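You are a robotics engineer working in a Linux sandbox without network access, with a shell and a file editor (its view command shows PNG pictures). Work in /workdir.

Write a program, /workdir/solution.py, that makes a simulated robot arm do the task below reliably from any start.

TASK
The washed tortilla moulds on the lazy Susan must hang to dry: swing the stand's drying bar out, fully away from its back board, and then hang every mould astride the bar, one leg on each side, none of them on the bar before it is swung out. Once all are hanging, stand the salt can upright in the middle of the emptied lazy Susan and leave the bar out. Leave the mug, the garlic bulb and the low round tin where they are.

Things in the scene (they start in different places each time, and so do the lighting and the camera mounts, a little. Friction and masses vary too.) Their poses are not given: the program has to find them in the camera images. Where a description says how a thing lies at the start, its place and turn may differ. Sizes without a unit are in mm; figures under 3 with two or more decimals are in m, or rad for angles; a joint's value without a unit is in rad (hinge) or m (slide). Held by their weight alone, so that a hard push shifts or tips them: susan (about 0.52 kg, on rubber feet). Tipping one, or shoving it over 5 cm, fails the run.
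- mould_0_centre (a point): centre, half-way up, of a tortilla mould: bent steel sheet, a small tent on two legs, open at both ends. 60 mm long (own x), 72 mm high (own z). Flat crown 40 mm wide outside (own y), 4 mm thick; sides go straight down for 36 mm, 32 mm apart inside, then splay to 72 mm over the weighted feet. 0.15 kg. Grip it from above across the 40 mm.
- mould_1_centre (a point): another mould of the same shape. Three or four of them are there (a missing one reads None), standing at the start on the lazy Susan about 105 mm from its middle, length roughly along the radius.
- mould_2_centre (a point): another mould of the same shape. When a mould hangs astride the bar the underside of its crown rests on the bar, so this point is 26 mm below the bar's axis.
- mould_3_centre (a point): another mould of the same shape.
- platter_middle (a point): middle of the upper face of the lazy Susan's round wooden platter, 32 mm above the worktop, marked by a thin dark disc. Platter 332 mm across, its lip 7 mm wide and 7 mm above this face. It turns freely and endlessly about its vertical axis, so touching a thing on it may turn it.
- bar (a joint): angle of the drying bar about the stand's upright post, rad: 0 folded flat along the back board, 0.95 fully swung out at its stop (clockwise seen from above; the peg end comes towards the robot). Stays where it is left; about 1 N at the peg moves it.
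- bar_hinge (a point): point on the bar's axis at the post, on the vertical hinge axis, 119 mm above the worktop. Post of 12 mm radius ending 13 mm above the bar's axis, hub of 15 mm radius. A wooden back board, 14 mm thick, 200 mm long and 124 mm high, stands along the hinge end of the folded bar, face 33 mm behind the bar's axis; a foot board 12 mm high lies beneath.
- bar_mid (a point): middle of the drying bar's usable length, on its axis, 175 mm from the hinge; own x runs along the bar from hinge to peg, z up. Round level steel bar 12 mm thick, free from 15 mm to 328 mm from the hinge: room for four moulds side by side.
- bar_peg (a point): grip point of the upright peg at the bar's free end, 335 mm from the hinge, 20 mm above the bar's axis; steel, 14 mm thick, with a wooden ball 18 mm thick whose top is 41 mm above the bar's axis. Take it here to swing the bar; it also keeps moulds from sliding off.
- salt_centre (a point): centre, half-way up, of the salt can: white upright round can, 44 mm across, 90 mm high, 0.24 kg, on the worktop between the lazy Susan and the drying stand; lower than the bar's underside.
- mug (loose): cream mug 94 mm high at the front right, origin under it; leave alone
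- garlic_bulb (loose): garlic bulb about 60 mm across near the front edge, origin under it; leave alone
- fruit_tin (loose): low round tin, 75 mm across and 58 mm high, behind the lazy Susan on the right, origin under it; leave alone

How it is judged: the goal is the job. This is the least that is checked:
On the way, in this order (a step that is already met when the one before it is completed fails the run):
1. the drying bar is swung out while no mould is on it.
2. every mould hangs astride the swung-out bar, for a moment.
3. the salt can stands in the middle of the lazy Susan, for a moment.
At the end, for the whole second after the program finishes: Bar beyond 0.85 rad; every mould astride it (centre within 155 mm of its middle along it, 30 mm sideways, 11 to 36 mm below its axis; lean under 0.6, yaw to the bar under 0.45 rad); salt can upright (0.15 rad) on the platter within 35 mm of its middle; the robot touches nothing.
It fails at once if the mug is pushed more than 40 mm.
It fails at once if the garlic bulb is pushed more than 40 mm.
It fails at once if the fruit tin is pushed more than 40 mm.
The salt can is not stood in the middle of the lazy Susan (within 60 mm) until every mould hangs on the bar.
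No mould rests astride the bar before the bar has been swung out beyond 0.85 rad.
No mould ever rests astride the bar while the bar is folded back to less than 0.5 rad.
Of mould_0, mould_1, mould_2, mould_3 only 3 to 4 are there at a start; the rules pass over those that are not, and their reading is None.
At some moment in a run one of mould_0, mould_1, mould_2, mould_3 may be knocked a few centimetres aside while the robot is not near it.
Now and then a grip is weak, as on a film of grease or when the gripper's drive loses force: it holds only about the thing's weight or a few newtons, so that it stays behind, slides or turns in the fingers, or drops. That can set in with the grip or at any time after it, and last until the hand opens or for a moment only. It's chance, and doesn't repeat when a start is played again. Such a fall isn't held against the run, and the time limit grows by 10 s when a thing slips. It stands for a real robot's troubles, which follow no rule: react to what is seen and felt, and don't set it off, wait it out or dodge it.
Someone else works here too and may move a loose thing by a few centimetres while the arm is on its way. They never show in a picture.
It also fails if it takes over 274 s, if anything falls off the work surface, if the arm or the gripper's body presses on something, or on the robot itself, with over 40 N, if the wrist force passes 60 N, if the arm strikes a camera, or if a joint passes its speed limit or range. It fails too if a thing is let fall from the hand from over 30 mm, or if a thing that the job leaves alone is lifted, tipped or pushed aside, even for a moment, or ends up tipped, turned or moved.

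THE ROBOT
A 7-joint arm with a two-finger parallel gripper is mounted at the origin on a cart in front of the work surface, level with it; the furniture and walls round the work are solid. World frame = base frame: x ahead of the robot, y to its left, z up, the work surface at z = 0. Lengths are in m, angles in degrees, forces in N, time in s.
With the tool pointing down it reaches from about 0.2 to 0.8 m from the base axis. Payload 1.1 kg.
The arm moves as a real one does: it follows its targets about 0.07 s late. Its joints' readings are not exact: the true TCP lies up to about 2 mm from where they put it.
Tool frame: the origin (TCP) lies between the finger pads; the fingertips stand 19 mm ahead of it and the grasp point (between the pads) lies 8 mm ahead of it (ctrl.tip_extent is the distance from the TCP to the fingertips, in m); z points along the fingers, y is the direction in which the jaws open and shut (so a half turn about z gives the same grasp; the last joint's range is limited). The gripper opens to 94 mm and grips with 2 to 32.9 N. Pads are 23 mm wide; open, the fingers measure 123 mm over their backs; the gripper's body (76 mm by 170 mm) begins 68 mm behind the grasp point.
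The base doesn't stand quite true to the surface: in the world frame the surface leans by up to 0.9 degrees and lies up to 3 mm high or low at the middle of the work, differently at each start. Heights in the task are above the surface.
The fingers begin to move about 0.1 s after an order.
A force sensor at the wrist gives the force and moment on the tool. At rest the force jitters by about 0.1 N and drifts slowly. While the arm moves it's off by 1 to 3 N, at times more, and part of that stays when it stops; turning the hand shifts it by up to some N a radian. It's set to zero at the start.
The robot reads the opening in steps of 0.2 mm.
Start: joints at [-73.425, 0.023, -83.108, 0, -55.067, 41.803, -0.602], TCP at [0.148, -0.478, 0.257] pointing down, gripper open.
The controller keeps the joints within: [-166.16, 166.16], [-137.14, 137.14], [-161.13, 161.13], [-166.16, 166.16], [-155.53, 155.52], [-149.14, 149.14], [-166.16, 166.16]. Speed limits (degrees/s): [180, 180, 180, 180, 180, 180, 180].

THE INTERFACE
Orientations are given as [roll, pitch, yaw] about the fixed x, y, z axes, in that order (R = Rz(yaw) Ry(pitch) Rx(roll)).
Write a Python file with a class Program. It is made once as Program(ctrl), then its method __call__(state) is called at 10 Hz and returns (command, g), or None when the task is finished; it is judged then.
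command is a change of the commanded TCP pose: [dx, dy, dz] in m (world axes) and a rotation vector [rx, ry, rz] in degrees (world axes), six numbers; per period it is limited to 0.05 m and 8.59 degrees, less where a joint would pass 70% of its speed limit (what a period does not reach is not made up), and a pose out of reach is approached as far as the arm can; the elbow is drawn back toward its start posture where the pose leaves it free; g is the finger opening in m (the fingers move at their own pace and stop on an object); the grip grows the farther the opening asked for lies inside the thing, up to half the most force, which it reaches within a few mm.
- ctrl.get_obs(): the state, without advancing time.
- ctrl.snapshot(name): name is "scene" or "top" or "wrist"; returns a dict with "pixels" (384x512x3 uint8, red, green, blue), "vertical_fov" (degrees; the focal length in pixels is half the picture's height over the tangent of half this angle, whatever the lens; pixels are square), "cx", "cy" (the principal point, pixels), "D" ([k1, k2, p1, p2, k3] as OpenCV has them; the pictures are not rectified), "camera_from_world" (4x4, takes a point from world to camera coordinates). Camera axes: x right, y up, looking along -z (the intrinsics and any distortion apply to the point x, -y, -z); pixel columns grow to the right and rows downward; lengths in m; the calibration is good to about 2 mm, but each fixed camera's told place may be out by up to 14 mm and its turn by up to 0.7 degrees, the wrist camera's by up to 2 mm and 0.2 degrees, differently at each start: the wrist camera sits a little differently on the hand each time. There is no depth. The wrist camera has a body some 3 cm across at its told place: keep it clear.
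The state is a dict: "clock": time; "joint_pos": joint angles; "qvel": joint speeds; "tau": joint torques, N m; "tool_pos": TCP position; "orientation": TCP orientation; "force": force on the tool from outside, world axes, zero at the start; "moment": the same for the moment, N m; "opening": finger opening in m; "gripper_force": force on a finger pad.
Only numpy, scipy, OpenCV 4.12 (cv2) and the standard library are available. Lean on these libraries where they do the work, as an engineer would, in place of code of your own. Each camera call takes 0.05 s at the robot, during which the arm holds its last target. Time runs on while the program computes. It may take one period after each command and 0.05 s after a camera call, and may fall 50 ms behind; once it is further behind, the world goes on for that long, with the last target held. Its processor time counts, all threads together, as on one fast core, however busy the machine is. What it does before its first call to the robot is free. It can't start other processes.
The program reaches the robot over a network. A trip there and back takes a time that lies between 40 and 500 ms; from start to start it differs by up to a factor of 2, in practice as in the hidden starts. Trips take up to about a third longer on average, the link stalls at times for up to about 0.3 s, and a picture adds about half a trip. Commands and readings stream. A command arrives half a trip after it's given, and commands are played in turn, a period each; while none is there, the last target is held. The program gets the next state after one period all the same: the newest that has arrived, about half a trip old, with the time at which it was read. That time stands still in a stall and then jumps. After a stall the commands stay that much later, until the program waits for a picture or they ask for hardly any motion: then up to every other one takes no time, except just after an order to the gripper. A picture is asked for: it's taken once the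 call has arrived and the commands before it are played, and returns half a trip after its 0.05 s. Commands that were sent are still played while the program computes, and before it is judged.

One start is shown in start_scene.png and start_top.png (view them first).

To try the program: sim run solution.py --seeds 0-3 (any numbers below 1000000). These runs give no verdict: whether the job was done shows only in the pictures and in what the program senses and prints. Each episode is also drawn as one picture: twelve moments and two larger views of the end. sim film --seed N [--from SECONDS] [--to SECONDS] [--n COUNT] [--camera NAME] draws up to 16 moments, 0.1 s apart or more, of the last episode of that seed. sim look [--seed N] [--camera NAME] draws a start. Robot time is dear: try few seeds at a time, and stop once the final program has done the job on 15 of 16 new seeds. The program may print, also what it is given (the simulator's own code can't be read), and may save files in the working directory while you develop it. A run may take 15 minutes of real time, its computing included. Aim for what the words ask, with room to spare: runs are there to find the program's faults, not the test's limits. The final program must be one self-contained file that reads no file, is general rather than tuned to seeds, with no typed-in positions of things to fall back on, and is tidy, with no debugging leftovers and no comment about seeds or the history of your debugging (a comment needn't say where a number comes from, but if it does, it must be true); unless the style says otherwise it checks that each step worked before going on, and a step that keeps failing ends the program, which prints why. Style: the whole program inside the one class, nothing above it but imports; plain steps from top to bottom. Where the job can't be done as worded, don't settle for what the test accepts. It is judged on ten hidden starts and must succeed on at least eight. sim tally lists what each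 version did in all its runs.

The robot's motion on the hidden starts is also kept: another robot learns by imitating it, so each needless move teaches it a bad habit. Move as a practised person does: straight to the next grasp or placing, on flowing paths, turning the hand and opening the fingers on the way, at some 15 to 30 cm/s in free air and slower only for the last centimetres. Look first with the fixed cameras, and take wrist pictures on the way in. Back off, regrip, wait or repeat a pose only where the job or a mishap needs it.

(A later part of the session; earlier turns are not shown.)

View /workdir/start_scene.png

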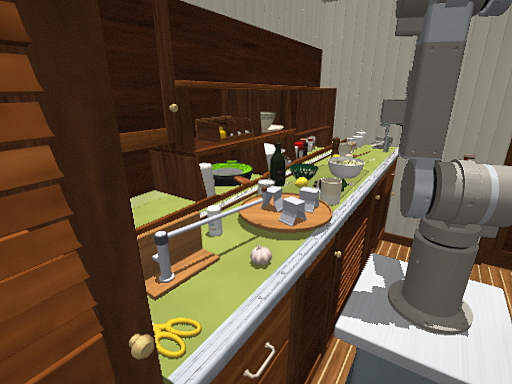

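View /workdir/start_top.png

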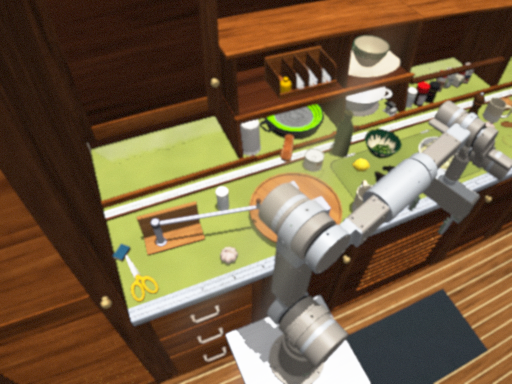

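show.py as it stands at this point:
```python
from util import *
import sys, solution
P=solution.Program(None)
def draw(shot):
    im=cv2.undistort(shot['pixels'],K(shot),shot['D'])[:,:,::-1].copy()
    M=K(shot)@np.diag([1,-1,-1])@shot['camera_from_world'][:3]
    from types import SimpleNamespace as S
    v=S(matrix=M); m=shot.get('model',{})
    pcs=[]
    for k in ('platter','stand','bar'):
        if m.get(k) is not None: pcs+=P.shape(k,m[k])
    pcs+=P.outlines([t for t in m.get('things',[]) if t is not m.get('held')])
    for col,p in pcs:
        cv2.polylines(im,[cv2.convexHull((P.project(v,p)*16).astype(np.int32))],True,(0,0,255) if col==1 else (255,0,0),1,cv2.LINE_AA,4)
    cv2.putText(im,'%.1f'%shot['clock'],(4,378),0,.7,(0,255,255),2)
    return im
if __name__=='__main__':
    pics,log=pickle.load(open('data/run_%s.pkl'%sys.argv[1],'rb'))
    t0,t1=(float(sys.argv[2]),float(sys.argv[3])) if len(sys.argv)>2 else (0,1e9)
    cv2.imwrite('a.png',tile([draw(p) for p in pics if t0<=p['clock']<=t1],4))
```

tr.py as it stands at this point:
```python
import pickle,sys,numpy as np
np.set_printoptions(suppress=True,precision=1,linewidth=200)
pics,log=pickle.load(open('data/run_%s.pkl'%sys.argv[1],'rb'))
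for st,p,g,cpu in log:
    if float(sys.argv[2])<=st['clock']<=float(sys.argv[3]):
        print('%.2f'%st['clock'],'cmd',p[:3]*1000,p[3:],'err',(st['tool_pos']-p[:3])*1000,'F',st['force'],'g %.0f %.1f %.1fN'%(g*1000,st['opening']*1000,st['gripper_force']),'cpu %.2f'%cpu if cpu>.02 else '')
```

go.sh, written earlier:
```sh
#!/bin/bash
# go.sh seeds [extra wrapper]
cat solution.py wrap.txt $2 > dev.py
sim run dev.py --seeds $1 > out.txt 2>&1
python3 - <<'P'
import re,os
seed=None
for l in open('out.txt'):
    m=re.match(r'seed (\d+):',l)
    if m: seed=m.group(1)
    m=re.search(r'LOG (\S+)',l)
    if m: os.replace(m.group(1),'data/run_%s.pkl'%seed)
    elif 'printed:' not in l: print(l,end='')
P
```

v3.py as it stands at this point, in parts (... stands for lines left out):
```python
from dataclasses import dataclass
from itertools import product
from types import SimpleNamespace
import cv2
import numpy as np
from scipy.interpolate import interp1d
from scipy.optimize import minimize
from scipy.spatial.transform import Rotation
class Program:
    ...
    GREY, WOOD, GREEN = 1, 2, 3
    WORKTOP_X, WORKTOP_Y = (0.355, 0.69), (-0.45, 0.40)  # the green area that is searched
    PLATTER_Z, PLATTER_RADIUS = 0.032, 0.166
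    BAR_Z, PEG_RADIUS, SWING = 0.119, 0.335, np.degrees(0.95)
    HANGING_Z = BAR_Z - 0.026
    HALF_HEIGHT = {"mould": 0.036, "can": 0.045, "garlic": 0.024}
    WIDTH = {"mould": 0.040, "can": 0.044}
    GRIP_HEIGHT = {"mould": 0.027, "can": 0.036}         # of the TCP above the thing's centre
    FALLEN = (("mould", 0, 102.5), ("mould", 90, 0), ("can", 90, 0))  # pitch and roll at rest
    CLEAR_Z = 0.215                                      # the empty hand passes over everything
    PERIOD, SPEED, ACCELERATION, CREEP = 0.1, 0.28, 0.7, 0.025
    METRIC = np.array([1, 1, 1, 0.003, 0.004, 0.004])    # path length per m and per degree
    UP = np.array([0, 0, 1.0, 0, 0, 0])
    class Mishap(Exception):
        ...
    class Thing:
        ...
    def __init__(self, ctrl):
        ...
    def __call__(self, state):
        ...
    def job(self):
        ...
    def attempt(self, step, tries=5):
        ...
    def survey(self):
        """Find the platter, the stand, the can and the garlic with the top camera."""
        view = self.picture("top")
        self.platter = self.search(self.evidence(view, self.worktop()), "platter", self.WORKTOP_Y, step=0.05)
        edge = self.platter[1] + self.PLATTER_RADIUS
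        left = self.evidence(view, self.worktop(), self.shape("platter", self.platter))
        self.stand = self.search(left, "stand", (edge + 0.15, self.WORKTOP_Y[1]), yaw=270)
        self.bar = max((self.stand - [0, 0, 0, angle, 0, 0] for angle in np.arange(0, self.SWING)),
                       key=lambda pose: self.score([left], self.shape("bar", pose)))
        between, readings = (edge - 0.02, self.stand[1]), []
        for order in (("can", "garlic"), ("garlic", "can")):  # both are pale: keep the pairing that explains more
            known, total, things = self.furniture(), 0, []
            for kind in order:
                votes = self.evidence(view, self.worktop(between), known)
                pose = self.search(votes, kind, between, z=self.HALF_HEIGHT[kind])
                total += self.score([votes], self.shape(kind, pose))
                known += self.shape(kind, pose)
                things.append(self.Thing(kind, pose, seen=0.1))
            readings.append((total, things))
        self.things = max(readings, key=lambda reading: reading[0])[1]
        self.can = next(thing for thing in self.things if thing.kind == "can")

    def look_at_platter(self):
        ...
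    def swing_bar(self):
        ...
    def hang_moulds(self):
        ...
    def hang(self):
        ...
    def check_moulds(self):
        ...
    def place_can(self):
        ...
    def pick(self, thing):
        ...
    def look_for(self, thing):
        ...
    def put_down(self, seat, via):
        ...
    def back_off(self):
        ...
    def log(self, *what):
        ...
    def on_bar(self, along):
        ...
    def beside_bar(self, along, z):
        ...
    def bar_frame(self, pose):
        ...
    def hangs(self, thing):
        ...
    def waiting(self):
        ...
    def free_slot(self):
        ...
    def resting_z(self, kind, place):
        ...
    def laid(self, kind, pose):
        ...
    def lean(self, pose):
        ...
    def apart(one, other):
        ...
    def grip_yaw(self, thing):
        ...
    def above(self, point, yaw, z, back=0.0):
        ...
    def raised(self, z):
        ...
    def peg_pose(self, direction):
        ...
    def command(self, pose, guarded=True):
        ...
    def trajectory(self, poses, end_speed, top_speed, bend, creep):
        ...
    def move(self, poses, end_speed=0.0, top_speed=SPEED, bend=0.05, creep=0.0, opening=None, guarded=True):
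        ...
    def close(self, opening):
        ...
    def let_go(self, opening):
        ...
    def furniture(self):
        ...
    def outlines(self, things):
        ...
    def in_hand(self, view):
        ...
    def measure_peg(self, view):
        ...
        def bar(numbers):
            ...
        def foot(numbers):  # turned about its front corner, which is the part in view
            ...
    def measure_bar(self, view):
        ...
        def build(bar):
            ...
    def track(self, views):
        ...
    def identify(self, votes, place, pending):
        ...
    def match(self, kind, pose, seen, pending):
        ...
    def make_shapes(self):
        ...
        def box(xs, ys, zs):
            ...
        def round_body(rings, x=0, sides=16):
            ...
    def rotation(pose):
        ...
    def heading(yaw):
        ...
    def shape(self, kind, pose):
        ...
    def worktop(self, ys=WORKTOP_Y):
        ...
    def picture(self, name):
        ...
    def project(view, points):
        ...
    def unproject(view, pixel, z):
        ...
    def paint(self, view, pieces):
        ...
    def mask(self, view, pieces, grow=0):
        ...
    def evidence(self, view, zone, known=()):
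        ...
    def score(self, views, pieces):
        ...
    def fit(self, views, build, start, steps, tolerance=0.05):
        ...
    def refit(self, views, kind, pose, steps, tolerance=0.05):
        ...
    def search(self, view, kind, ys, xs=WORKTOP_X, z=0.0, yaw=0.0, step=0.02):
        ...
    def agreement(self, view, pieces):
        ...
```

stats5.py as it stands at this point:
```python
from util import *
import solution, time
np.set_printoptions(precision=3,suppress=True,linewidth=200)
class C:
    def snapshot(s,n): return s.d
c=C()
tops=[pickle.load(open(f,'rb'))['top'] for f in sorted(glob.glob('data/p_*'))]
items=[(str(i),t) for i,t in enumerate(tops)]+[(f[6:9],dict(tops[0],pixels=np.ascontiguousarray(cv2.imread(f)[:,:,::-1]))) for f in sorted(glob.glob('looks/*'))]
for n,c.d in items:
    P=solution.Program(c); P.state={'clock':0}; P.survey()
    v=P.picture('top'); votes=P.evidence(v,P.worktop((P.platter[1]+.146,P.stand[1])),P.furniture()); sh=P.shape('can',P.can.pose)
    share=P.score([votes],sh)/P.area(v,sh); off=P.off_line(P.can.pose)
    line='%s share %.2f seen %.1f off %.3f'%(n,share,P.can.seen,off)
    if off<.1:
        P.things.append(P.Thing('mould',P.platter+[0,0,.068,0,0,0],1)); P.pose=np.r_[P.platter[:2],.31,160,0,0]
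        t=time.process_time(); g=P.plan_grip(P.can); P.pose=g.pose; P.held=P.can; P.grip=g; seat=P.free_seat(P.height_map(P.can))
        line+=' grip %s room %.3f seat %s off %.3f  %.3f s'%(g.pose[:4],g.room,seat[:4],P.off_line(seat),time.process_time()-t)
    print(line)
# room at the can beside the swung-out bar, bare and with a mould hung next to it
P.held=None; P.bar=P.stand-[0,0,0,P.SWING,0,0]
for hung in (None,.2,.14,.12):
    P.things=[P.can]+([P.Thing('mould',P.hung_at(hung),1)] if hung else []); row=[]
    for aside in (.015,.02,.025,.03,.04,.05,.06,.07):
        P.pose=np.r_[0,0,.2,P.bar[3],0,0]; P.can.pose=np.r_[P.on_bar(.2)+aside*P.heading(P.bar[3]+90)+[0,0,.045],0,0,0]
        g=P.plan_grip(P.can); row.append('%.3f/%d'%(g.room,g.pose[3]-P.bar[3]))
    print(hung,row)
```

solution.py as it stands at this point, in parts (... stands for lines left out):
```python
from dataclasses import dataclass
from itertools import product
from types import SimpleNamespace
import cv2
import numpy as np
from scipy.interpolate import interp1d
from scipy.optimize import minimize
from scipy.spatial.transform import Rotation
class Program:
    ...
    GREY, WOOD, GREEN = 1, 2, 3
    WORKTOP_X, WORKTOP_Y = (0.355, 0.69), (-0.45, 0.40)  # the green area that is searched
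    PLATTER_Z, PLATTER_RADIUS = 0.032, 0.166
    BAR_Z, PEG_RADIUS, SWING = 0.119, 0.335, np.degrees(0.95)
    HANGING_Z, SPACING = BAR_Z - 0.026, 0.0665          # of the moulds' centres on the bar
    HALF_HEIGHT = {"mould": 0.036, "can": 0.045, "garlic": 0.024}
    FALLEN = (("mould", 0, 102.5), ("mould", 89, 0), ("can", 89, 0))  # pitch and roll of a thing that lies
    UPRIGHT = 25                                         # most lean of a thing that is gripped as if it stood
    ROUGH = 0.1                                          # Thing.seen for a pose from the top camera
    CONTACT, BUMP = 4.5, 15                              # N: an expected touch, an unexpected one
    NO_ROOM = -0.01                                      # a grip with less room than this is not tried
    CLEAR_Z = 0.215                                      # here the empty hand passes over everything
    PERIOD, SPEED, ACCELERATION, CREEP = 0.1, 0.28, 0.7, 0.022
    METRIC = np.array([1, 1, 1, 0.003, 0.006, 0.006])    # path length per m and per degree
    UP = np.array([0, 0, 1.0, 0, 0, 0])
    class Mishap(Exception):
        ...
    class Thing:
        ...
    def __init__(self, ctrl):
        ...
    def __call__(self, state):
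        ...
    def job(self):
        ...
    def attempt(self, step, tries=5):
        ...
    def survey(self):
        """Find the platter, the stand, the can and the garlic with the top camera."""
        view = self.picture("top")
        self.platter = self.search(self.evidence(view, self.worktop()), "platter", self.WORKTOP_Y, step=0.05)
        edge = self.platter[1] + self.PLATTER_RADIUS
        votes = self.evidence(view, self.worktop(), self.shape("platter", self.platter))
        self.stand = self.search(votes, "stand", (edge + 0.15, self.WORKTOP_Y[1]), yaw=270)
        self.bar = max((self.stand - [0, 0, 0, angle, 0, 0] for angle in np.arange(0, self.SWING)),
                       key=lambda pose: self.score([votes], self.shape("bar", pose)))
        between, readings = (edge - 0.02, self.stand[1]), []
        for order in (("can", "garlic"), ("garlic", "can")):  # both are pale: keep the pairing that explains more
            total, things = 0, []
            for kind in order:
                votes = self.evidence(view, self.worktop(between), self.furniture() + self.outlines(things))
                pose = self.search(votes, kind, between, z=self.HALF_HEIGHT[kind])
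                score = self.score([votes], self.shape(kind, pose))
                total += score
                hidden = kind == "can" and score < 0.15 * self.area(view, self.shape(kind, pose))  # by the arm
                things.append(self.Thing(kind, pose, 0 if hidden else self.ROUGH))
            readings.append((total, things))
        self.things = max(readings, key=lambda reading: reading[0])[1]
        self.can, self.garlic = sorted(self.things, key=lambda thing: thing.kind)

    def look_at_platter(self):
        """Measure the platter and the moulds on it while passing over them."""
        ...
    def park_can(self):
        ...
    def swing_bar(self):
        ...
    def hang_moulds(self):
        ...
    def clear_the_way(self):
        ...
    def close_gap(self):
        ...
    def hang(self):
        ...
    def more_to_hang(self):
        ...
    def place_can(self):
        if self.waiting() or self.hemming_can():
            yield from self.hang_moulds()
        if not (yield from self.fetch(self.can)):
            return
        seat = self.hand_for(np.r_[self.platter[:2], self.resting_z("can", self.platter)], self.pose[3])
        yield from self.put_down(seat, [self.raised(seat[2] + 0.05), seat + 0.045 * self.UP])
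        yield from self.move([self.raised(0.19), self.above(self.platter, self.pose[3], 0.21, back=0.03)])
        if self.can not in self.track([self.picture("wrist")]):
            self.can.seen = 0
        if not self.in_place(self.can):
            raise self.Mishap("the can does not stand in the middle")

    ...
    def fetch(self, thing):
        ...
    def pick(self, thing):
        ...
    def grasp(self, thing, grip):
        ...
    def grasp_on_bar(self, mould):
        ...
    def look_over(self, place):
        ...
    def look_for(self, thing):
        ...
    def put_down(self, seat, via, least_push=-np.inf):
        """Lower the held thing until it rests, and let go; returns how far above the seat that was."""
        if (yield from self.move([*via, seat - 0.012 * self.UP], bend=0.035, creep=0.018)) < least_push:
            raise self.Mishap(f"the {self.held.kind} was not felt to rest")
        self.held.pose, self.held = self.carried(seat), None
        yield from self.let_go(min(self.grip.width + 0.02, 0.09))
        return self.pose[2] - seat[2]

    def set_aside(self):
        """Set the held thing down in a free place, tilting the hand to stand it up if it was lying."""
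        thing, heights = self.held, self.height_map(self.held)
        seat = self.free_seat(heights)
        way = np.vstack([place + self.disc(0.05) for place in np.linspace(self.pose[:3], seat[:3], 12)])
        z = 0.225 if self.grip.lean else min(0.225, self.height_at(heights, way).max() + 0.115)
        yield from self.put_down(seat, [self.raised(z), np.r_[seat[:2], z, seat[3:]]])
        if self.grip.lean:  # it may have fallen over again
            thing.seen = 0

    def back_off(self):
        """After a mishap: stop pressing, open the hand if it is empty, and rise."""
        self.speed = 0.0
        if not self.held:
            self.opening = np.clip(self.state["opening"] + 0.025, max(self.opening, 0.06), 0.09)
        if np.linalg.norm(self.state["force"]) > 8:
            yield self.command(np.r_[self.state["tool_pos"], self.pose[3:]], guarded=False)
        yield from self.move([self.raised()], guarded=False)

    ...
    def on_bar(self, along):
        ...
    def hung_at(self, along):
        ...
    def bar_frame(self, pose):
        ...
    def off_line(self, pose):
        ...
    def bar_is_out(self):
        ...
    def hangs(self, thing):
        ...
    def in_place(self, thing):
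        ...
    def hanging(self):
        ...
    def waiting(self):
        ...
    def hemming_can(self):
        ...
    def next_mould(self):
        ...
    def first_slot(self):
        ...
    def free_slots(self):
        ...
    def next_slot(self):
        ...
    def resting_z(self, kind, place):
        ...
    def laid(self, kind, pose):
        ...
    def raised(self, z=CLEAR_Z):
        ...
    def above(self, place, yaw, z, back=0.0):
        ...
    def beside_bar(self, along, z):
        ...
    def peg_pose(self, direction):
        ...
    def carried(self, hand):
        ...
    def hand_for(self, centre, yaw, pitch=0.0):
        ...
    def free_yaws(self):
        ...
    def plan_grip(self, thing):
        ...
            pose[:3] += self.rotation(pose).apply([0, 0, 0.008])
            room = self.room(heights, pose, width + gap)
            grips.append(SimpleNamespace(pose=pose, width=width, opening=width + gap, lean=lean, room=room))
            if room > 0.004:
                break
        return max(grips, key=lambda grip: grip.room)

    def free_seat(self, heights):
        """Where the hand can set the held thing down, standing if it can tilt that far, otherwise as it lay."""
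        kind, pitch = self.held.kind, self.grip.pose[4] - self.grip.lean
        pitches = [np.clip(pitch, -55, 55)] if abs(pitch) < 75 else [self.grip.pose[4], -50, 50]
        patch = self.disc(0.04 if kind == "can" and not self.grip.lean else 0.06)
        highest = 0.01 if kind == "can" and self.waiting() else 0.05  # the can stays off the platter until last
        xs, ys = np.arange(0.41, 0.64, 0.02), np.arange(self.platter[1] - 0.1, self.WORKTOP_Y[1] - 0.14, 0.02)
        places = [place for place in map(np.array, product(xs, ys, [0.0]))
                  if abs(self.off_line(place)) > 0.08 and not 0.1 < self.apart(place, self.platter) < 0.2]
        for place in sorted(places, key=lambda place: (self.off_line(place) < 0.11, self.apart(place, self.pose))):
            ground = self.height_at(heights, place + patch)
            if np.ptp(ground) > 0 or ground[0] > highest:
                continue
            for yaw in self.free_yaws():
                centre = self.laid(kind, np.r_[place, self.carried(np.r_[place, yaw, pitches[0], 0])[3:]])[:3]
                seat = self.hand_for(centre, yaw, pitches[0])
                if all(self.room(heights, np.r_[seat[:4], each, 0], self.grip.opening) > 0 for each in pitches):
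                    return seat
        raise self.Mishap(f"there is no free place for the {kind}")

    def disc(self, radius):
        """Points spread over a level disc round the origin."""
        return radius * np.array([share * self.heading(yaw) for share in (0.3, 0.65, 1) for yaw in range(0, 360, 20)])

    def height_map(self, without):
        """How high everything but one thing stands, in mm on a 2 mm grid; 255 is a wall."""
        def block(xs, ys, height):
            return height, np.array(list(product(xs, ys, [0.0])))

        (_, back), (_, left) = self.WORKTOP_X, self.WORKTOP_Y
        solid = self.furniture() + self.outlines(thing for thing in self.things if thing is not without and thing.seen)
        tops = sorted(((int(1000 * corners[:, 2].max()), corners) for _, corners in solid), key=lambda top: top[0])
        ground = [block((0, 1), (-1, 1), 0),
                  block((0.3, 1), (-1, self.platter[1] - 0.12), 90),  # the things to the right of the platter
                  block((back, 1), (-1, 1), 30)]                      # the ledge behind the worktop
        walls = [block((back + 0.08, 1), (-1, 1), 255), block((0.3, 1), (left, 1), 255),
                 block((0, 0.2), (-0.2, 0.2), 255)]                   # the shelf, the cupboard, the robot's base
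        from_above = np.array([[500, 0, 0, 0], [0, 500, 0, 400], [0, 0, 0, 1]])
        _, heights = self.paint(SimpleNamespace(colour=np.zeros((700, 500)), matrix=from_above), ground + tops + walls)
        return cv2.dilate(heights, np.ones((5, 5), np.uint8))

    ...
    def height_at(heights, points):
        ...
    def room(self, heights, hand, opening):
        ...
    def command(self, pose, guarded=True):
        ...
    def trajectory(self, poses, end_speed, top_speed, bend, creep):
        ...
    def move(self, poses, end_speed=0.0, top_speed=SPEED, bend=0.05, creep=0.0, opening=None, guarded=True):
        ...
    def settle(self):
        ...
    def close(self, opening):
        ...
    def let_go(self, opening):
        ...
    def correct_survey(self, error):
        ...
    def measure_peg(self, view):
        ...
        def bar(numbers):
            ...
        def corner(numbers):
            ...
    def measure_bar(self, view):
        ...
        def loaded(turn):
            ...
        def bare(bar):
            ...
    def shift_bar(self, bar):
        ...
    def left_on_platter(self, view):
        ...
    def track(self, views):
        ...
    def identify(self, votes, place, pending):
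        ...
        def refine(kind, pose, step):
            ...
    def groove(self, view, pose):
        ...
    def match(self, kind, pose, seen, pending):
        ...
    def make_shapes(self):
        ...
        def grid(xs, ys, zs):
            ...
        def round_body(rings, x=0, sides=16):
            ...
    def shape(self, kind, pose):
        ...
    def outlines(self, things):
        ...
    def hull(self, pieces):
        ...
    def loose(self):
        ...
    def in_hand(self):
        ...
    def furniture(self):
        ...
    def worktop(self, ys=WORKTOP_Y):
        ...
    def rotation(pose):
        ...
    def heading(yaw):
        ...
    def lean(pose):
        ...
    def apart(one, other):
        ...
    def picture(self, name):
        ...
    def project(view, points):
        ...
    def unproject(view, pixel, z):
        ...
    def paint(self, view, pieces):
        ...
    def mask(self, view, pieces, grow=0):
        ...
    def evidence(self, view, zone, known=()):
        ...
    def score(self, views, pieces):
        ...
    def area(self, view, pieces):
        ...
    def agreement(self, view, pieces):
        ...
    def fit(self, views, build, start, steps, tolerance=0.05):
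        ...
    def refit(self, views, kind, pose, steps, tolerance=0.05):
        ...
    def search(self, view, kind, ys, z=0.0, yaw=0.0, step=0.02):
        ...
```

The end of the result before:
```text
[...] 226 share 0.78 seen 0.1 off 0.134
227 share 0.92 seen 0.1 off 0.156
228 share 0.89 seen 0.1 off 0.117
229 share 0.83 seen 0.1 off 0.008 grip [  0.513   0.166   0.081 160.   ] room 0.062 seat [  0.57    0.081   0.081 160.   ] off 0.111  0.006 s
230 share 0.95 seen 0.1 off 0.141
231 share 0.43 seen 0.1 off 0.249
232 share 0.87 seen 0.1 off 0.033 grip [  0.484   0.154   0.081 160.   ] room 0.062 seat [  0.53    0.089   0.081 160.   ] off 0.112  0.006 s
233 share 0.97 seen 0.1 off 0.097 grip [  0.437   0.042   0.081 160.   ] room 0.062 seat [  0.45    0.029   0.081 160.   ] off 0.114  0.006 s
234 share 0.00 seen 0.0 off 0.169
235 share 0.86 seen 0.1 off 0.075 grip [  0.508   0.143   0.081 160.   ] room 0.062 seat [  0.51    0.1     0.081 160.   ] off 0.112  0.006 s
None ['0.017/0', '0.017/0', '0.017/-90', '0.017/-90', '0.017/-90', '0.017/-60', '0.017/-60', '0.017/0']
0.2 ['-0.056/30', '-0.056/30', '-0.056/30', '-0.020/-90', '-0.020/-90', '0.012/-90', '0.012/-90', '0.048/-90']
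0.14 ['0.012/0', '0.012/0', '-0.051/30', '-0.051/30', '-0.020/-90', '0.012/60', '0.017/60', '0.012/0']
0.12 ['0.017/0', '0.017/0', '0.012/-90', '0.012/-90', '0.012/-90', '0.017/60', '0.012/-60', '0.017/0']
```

```bash
cd /workdir && python3 - <<'P'
s=open('solution.py').read()
def rep(a,b):
    global s
    assert s.count(a)==1,a
    s=s.replace(a,b)
rep('''                score = self.score([votes], self.shape(kind, pose))
                total += score
                hidden = kind == "can" and score < 0.15 * self.area(view, self.shape(kind, pose))  # by the arm
                things.append(self.Thing(kind, pose, 0 if hidden else self.ROUGH))
''','''                total += self.score([votes], self.shape(kind, pose))
                things.append(self.Thing(kind, pose, self.ROUGH))
''')
rep('''        self.can, self.garlic = sorted(self.things, key=lambda thing: thing.kind)
''','''        self.can, self.garlic = sorted(self.things, key=lambda thing: thing.kind)
        if np.mean(view.colour[self.mask(view, self.outlines([self.can]))] == 0) > 0.7:  # the arm hides it
            self.can.seen = 0
''')
rep('''        seat = self.hand_for(np.r_[self.platter[:2], self.resting_z("can", self.platter)], self.pose[3])
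        yield from self.put_down(seat, [self.raised(seat[2] + 0.05), seat + 0.045 * self.UP])
''','''        middle = np.r_[self.platter[:2], self.resting_z("can", self.platter)]
        yield from self.carry_to(self.hand_for(middle, self.pose[3]))
''')
a=s.index('    def set_aside(self):'); b=s.index('    def back_off(self):')
s=s[:a]+'''    def carry_to(self, seat):
        """Lift the held thing just clear of what is on the way, and put it down at a seat."""
        way = np.linspace(self.pose[:3], seat[:3], 15)[:, None] + self.footprint()
        highest = self.height_at(self.height_map(self.held), np.vstack(way)).max()
        z = np.clip(highest + 0.12, 0.225 if self.grip.lean else 0, 0.28)
        yield from self.put_down(seat, [self.raised(z), np.r_[seat[:2], z, seat[3:]]])

    def set_aside(self):
        """Set the held thing down in a free place, tilting the hand to stand it up if it was lying."""
        thing = self.held
        yield from self.carry_to(self.free_seat())
        if self.grip.lean:  # it may have fallen over again
            thing.seen = 0

'''+s[b:]
rep('    def free_seat(self, heights):','    def free_seat(self):')
rep('''        patch = self.disc(0.04 if kind == "can" and not self.grip.lean else 0.06)
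''','''        heights, patch = self.height_map(self.held), self.footprint(margin=0.012)
''')
a=s.index('    def disc(self, radius):'); b=s.index('    def height_map(self, without):')
s=s[:a]+'''    def footprint(self, margin=0.0):
        """Points spread over a disc round the origin that covers the held thing."""
        radius = margin + (0.035 if self.held is self.can and not self.grip.lean else 0.05)
        return radius * np.array([share * self.heading(yaw) for share in (0.3, 0.65, 1) for yaw in range(0, 360, 20)])

'''+s[b:]
open('solution.py','w').write(s)
P
sed -i 's/P.free_seat(P.height_map(P.can))/P.free_seat()/' stats5.py; python3 stats5.py | grep -E 'seen 0.0|grip'; awk 'length>120{print FILENAME":"FNR": "length": "$0}' solution.py
cat >> wrap.txt <<'P'
    def set_aside(s):
        s.log('set aside', s.held.kind, s.bar_frame(s.held.pose)[:2], s.off_line(s.held.pose)); yield from super().set_aside()
    def look_over(s, p):
        s.log('look over', p[:2]); return (yield from super().look_over(p))
P
./go.sh 105; ./go.sh 216;  ./go.sh 234
```

```text
1 share 0.89 seen 0.1 off 0.087 grip [  0.453   0.081   0.081 160.   ] room 0.062 seat [  0.47    0.056   0.081 160.   ] off 0.117  0.006 s
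3 share 0.89 seen 0.1 off 0.090 grip [  0.509   0.03    0.081 160.   ] room 0.062 seat [  0.53    0.011   0.081 160.   ] off 0.118  0.006 s
8 share 0.92 seen 0.1 off 0.082 grip [  0.532   0.116   0.081 160.   ] room 0.062 seat [  0.55    0.086   0.081 160.   ] off 0.117  0.006 s
102 share 0.90 seen 0.1 off 0.057 grip [  0.507   0.071   0.081 160.   ] room 0.062 seat [  0.55    0.037   0.081 160.   ] off 0.110  0.006 s
105 share 0.80 seen 0.1 off 0.039 grip [  0.505   0.153   0.081 160.   ] room 0.062 seat [  0.55    0.092   0.081 160.   ] off 0.115  0.006 s
201 share 0.87 seen 0.1 off 0.090 grip [  0.529   0.093   0.081 160.   ] room 0.062 seat [  0.53    0.05    0.081 160.   ] off 0.126  0.006 s
206 share 0.92 seen 0.1 off 0.055 grip [  0.538   0.149   0.081 160.   ] room 0.062 seat [  0.55    0.078   0.081 160.   ] off 0.118  0.006 s
216 share 0.85 seen 0.1 off -0.030 grip [  0.491   0.098   0.081 160.   ] room 0.062 seat [  0.45    0.138   0.081 160.   ] off -0.086  0.006 s
217 share 0.88 seen 0.1 off 0.031 grip [  0.562   0.205   0.081 160.   ] room 0.062 seat [  0.57    0.111   0.081 160.   ] off 0.112  0.006 s
218 share 0.93 seen 0.1 off 0.090 grip [  0.556   0.104   0.081 160.   ] room 0.062 seat [  0.55    0.072   0.081 160.   ] off 0.113  0.005 s
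220 share 0.84 seen 0.1 off 0.063 grip [  0.555   0.151   0.081 160.   ] room 0.062 seat [  0.55    0.087   0.081 160.   ] off 0.112  0.006 s
221 share 0.90 seen 0.1 off 0.025 grip [  0.455   0.177   0.081 160.   ] room 0.062 seat [  0.53    0.117   0.081 160.   ] off 0.118  0.006 s
222 share 0.86 seen 0.1 off 0.039 grip [  0.438   0.165   0.081 160.   ] room 0.062 seat [  0.59    0.059   0.081 160.   ] off 0.208  0.007 s
225 share 0.83 seen 0.1 off 0.091 grip [  0.503   0.057   0.081 160.   ] room 0.062 seat [  0.51    0.03    0.081 160.   ] off 0.117  0.009 s
229 share 0.83 seen 0.1 off 0.008 grip [  0.513   0.166   0.081 160.   ] room 0.062 seat [  0.57    0.081   0.081 160.   ] off 0.111  0.006 s
232 share 0.87 seen 0.1 off 0.033 grip [  0.484   0.154   0.081 160.   ] room 0.062 seat [  0.53    0.089   0.081 160.   ] off 0.112  0.006 s
233 share 0.97 seen 0.1 off 0.097 grip [  0.437   0.042   0.081 160.   ] room 0.062 seat [  0.45    0.029   0.081 160.   ] off 0.114  0.007 s
234 share 0.00 seen 0.0 off 0.169
235 share 0.86 seen 0.1 off 0.075 grip [  0.508   0.143   0.081 160.   ] room 0.062 seat [  0.51    0.1     0.081 160.   ] off 0.112  0.006 s
seed 105: ran (47.86 s, 0.44 s of it while the program computed)
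  peaks (forces smoothed over 0.04 s; joint_speed as a share of its limit): {'wrist_N': 16.31, 'joint_speed': 0.51}; upsets: ['salt was moved 29 mm at 3.8 s', 'mould_1 knocked at 31.1 s']
    5.6 set aside can [ 0.1407 -0.1311] 0.0216
    7.6 seated 0.0006
    13.5 swung 0.2666
    21.2 seated 0.0001
    29.9 seated -0.001
    39.0 seated 0.0012
    45.1 seated 0.002
    Done: 3 moulds hang on the bar and the can stands on the lazy Susan.
    46.1 final can [0.0015 0.0008] hung [ 0.0535  0.0006  0.2002 -0.0002  0.1308 -0.0005]
seed 105 drawn, picture: /workdir/pics/film_44_105.png
1 run
seed 216: ran (53.75 s, 0.74 s of it while the program computed)
  peaks (forces smoothed over 0.04 s; joint_speed as a share of its limit): {'wrist_N': 18.17, 'joint_speed': 0.54}; upsets: ['salt was moved 17 mm at 3.3 s', 'mould_3 knocked at 15.8 s']
    5.5 set aside can [ 0.0972 -0.1655] -0.0239
    7.5 seated 0.0004
    15.0      garlic [0.377  0.0422 0.025  0.     0.     0.    ] 0.4064 0.204
    15.0 swung 0.22
    17.9 s, hang_moulds: the fingers did not close on the mould
    18.9 look over [ 0.5489 -0.192 ]
    26.9 seated -0.0027
    32.8      mould [  0.5182   0.0649   0.037  186.1911   0.       0.    ] 0.0905 0.3053
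    34.9 seated 0.0006
    42.7 seated 0.0001
    45.5      garlic [0.3785 0.0426 0.025  0.     0.     0.    ] 0.4535 0.1492
    50.9 seated 0.0021
    Done: 3 moulds hang on the bar and the can stands on the lazy Susan.
    51.9 final can [ 0.0015 -0.0011] hung [ 0.1876  0.0009  0.0548 -0.0006  0.1219 -0.0002]
seed 216 drawn, picture: /workdir/pics/film_45_216.png
1 run
seed 234: ran (50.79 s, 0.88 s of it while the program computed)
  peaks (forces smoothed over 0.04 s; joint_speed as a share of its limit): {'wrist_N': 19.92, 'joint_speed': 0.5}; upsets: ['salt was moved 15 mm at 4.5 s', 'mould_2 knocked at 33.4 s']
    8.4 swung 1.0895
    16.3 seated 0.0057
    24.5 seated 0.0
    32.7 seated 0.0008
    39.1      garlic [ 0.3855 -0.0095  0.0216  0.      0.      0.    ] 0.4161 0.1346
    41.3 seated -0.0003
    48.0 seated -0.0021
    Done: 4 moulds hang on the bar and the can stands on the lazy Susan.
    49.0 final can [0.0029 0.0008] hung [ 0.1193  0.0004  0.252  -0.      0.0547 -0.0006  0.1845  0.003 ]
seed 234 drawn, picture: /workdir/pics/film_46_234.png
1 run
```

```bash
cd /workdir && python3 show.py 216 0 48; cp a.png b.png; python3 show.py 105 0 24; cp a.png c.png; python3 show.py 234 0 12; python3 tr.py 105 2 9
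```

View /workdir/b.png

View /workdir/c.png

```text
2.02 cmd [ 435.2 -192.8  305.9] [155.9   0.    0. ] err [-41.2 -35.9  -5.5] F [-1.6  0.1  0.6] g 94 94.0 0.0N 
2.12 cmd [ 448.3 -179.8  308.1] [158.2   0.    0. ] err [-36.7 -31.5  -4.7] F [ 0.2 -0.4  0.3] g 94 94.0 0.0N 
2.23 cmd [ 459.2 -169.1  310. ] [160.   0.   0.] err [-31.6 -26.5  -3.8] F [-0.2 -1.   1.1] g 94 94.0 0.0N 
2.33 cmd [ 459.5 -151.6  304.4] [160.   0.   0.] err [-18.2 -30.4   4.2] F [-0.3 -1.9  0.3] g 72 94.0 0.0N cpu 0.10
2.64 cmd [ 459.8 -127.7  296.7] [160.   0.   0.] err [ -2.  -40.3  14.3] F [-1.  -1.5 -0.1] g 72 94.0 0.0N 
2.74 cmd [ 460.2 -101.2  288.1] [160.   0.   0.] err [  0.8 -56.9  20. ] F [-1.1 -2.5  1.3] g 72 90.7 0.0N 
2.84 cmd [460.7 -74.8 279.6] [160.   0.   0.] err [  2.4 -61.6  20.5] F [0.1 0.1 0.6] g 72 75.8 0.0N 
2.94 cmd [461.1 -48.3 271.1] [160.   0.   0.] err [  2.4 -61.8  20.7] F [ 0.4 -1.1  0.3] g 72 72.5 0.0N 
3.04 cmd [461.5 -21.9 262.5] [160.   0.   0.] err [  2.4 -61.3  20.8] F [-0.9 -1.9  0.3] g 72 72.1 0.0N 
3.14 cmd [461.9   4.6 254. ] [160.   0.   0.] err [  2.4 -61.1  20.8] F [-1.2 -1.1 -1.9] g 72 72.1 0.0N 
3.24 cmd [462.3  31.  245.5] [160.   0.   0.] err [  1.8 -60.8  20.7] F [ 0.2 -1.  -0.4] g 72 72.1 0.0N 
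3.34 cmd [462.7  57.5 237. ] [160.   0.   0.] err [  0.4 -60.6  20.4] F [ 0.  -0.7  1.4] g 72 72.1 0.0N 
3.44 cmd [463.1  83.8 228.5] [160.   0.   0.] err [  0.3 -60.5  22.1] F [-0.7  0.9  0.5] g 72 72.1 0.0N 
3.54 cmd [463.4 108.  220.6] [160.   0.   0.] err [  0.7 -58.2  23.8] F [-1.1  1.   1.8] g 72 72.1 0.0N 
3.64 cmd [463.8 129.  213.9] [160.   0.   0.] err [  0.9 -52.7  22.5] F [ 0.9  1.  -0.7] g 72 72.1 0.0N 
3.74 cmd [464.  146.6 208.2] [160.   0.   0.] err [  1.  -45.3  20. ] F [ 0.1 -0.3 -0. ] g 72 72.1 0.0N 
3.84 cmd [464.2 161.  203.6] [160.   0.   0.] err [  0.7 -37.8  16.9] F [-0.3 -0.4 -1.2] g 72 72.1 0.0N 
3.94 cmd [464.4 172.1 200. ] [160.   0.   0.] err [ -0.4 -30.6  12.9] F [-0.3  0.   0.3] g 72 72.1 0.0N 
4.04 cmd [474.6 173.7 190.5] [160.   0.   0.] err [-11.8 -17.3  15.3] F [-1.  -0.   0.4] g 72 72.1 0.0N cpu 0.02
4.28 cmd [489.2 176.  176.8] [160.   0.   0.] err [-25.8  -3.8  23.2] F [-1.7 -0.5  0.5] g 72 72.1 0.0N 
4.38 cmd [500.5 177.7 163.5] [160.   0.   0.] err [-28.7  -2.6  32. ] F [ 0.3 -0.3  1.4] g 72 72.1 0.0N 
4.48 cmd [508.1 178.9 147.9] [160.   0.   0.] err [-23.5   0.4  34.5] F [ 0.2 -1.4 -0.4] g 72 72.1 0.0N 
4.58 cmd [512.  179.5 130.4] [160.   0.   0.] err [-15.6   2.2  36.9] F [ 0.2  0.6 -0.6] g 72 72.1 0.0N 
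4.68 cmd [512.6 179.6 113.6] [160.   0.   0.] err [-7.5  3.6 38.4] F [-0.2  0.1 -1. ] g 72 72.1 0.0N 
4.78 cmd [512.6 179.6 100.5] [160.   0.   0.] err [ 0.7  4.8 37.9] F [ 0.8 -0.6  0.7] g 72 72.1 0.0N 
4.88 cmd [512.6 179.6  91.2] [160.   0.   0.] err [ 2.6  3.6 30.4] F [-0.4  0.5 -0.8] g 72 72.1 0.0N 
4.98 cmd [512.6 179.6  85.6] [160.   0.   0.] err [ 0.9  1.6 20. ] F [-0.   0.3 -1.9] g 72 72.1 0.0N 
5.08 cmd [512.6 179.6  83.7] [160.   0.   0.] err [ 0.3  0.5 10.8] F [-0.8  0.2 -0.4] g 72 72.1 0.0N 
5.18 cmd [512.6 179.6  83.7] [160.   0.   0.] err [ 0.2 -0.   4.1] F [-0.1  0.6 -0. ] g 34 72.1 0.0N 
5.28 cmd [512.6 179.6  83.7] [160.   0.   0.] err [ 0.2 -0.3  1.4] F [-0.8 -0.4  0.1] g 34 72.1 0.0N 
5.38 cmd [512.6 179.6  83.7] [160.   0.   0.] err [ 0.3 -0.3  1.1] F [-0.5 -0.4  0.2] g 34 68.7 0.0N 
5.48 cmd [512.6 179.6  83.7] [160.   0.   0.] err [ 0.3 -0.3  1.1] F [-0.5 -0.3  0.6] g 34 51.5 0.0N 
5.58 cmd [512.6 179.6  87.1] [160.   0.   0.] err [ 0.5 -0.3 -2.3] F [-0.4 -0.7  0.5] g 34 42.6 16.4N 
5.68 cmd [512.6 179.6  97.4] [160.   0.   0.] err [  0.5  -0.3 -12.6] F [-0.7 -0.4  0.4] g 34 42.6 16.4N 
5.78 cmd [513.7 178.1 109.4] [160.   0.   0.] err [ -0.7   1.2 -24.6] F [-0.3 -0.   0.1] g 34 42.6 16.4N 
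5.88 cmd [519.3 170.4 116.7] [160.   0.   0.] err [-10.7   7.5 -29.6] F [ 0.2 -0.5 -4.5] g 34 42.6 16.4N 
5.98 cmd [529.4 156.4 119.8] [160.   0.   0.] err [-19.7  20.5 -20.1] F [-1.9 -0.2 -3. ] g 34 42.6 16.4N 
6.08 cmd [542.4 138.2 120. ] [160.   0.   0.] err [-25.1  34.   -6.6] F [-0.6  1.3 -1.7] g 34 42.6 16.4N 
6.18 cmd [554.  122.2 119.6] [160.   0.   0.] err [-26.4  37.8   3.1] F [-1.2  0.7 -1.5] g 34 42.6 16.4N 
6.28 cmd [563.  109.7 115.9] [160.   0.   0.] err [-24.   32.6   9.7] F [-1.5 -0.2 -2.9] g 34 42.6 16.4N 
6.38 cmd [568.3 102.3 107.9] [160.   0.   0.] err [-17.8  22.6  16.6] F [-0.3  0.7 -2.8] g 34 42.6 16.4N 
6.48 cmd [569.9 100.1  98.6] [160.   0.   0.] err [-8.9 11.2 22.6] F [-1.2 -0.7 -1.1] g 34 42.6 16.4N 
6.58 cmd [570.  100.   92.2] [160.   0.   0.] err [-3.2  2.4 20.8] F [-1.4 -1.3 -1.9] g 34 42.6 16.4N 
6.68 cmd [570.  100.   89.1] [160.   0.   0.] err [ 0.9 -0.7 15.2] F [-0.1 -1.5 -1.5] g 34 42.6 16.4N 
6.78 cmd [570.  100.   86.9] [160.   0.   0.] err [ 3.2 -0.6 11.2] F [ 0.5  0.5 -1.8] g 34 42.6 16.4N 
6.88 cmd [570.  100.   84.8] [160.   0.   0.] err [ 1.7 -0.9  8. ] F [-0.3  0.1 -2.7] g 34 42.6 16.4N 
6.98 cmd [570.  100.   82.6] [160.   0.   0.] err [ 1.1 -1.   7. ] F [-0.1 -0.2 -2.4] g 34 42.6 16.4N 
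7.08 cmd [570.  100.   80.4] [160.   0.   0.] err [ 0.9 -1.   6.7] F [-0.8 -0.3 -2.1] g 34 42.6 16.4N 
7.18 cmd [570.  100.   78.2] [160.   0.   0.] err [ 0.6 -1.   6.3] F [-1.  -0.7 -1.9] g 34 42.6 16.4N 
7.28 cmd [570.  100.   84.3] [160.   0.   0.] err [ 1.2 -1.   0. ] F [-2.9 -1.4 10. ] g 34 42.4 16.4N 
7.38 cmd [570.  100.   84.3] [160.   0.   0.] err [ 1.7 -0.9 -0.1] F [-4.1 -2.1 15.9] g 64 42.4 16.4N 
7.48 cmd [570.  100.   84.3] [160.   0.   0.] err [ 1.7 -0.9 -0.1] F [-3.7 -1.9 15.8] g 64 42.4 16.4N 
7.58 cmd [570.  100.   87.7] [160.   0.   0.] err [ 1.  -1.  -4.1] F [-3.6 -0.8 -1.3] g 50 45.7 0.0N 
7.68 cmd [570.  100.   97.8] [160.   0.   0.] err [  1.4  -0.9 -13.9] F [0.4 0.1 0.8] g 50 60.2 0.0N 
7.78 cmd [570.  100.  114.6] [160.   0.   0.] err [ -0.1  -1.1 -30.9] F [-0.6  0.5 -0.3] g 50 60.2 0.0N 
7.88 cmd [570.  100.  138.2] [160.   0.   0.] err [ -3.9  -1.8 -49.9] F [ 0.1  0.8 -1.1] g 50 51.5 0.0N 
7.98 cmd [570.   99.9 164.6] [160.   0.   0.] err [ -2.7  -1.6 -58.8] F [ 1.3 -0.1  0.5] g 50 50.1 0.0N 
8.08 cmd [570.5  98.1 185.7] [160.5   0.    0. ] err [ -1.4   0.5 -54.4] F [-0.9 -0.7 -0.1] g 50 50.1 0.0N 
8.18 cmd [571.8  93.2 202.5] [161.9   0.    0. ] err [ -1.5   5.6 -43.4] F [ 0.3 -2.2  0.4] g 50 50.1 0.0N 
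8.28 cmd [574.1  84.6 217.1] [164.4   0.    0. ] err [ -3.   14.4 -34.2] F [-1.2 -0.  -1.1] g 50 50.1 0.0N 
8.38 cmd [577.2  72.7 228.2] [167.7   0.    0. ] err [ -5.5  23.9 -27.4] F [-0.2 -0.3 -0.3] g 50 50.1 0.0N 
8.48 cmd [581.1  58.1 236.4] [171.9   0.    0. ] err [ -7.6  31.2 -21.1] F [-0.2  0.1 -1.7] g 50 50.1 0.0N 
8.58 cmd [585.1  43.1 244.1] [176.2   0.    0. ] err [ -8.6  35.3 -16.6] F [-0.9  0.7  0.6] g 50 50.1 0.0N 
8.68 cmd [588.5  30.4 250.6] [179.8   0.    0. ] err [ -8.2  34.2 -12.1] F [-1.5 -0.2  0.6] g 50 50.1 0.0N 
8.78 cmd [591.3  20.  255.9] [182.7   0.    0. ] err [-7.  29.4 -7. ] F [-0.8 -1.7  2. ] g 50 50.1 0.0N 
8.88 cmd [593.4  12.  260. ] [185.   0.   0.] err [-5.4 23.9 -3.6] F [-1.4  0.5  1.2] g 50 50.1 0.0N 
8.98 cmd [596.1   9.6 256.8] [189.4   0.    0. ] err [-5.4 15.1  5.1] F [-0.2 -0.1  0.3] g 50 50.1 0.0N cpu 0.05
```

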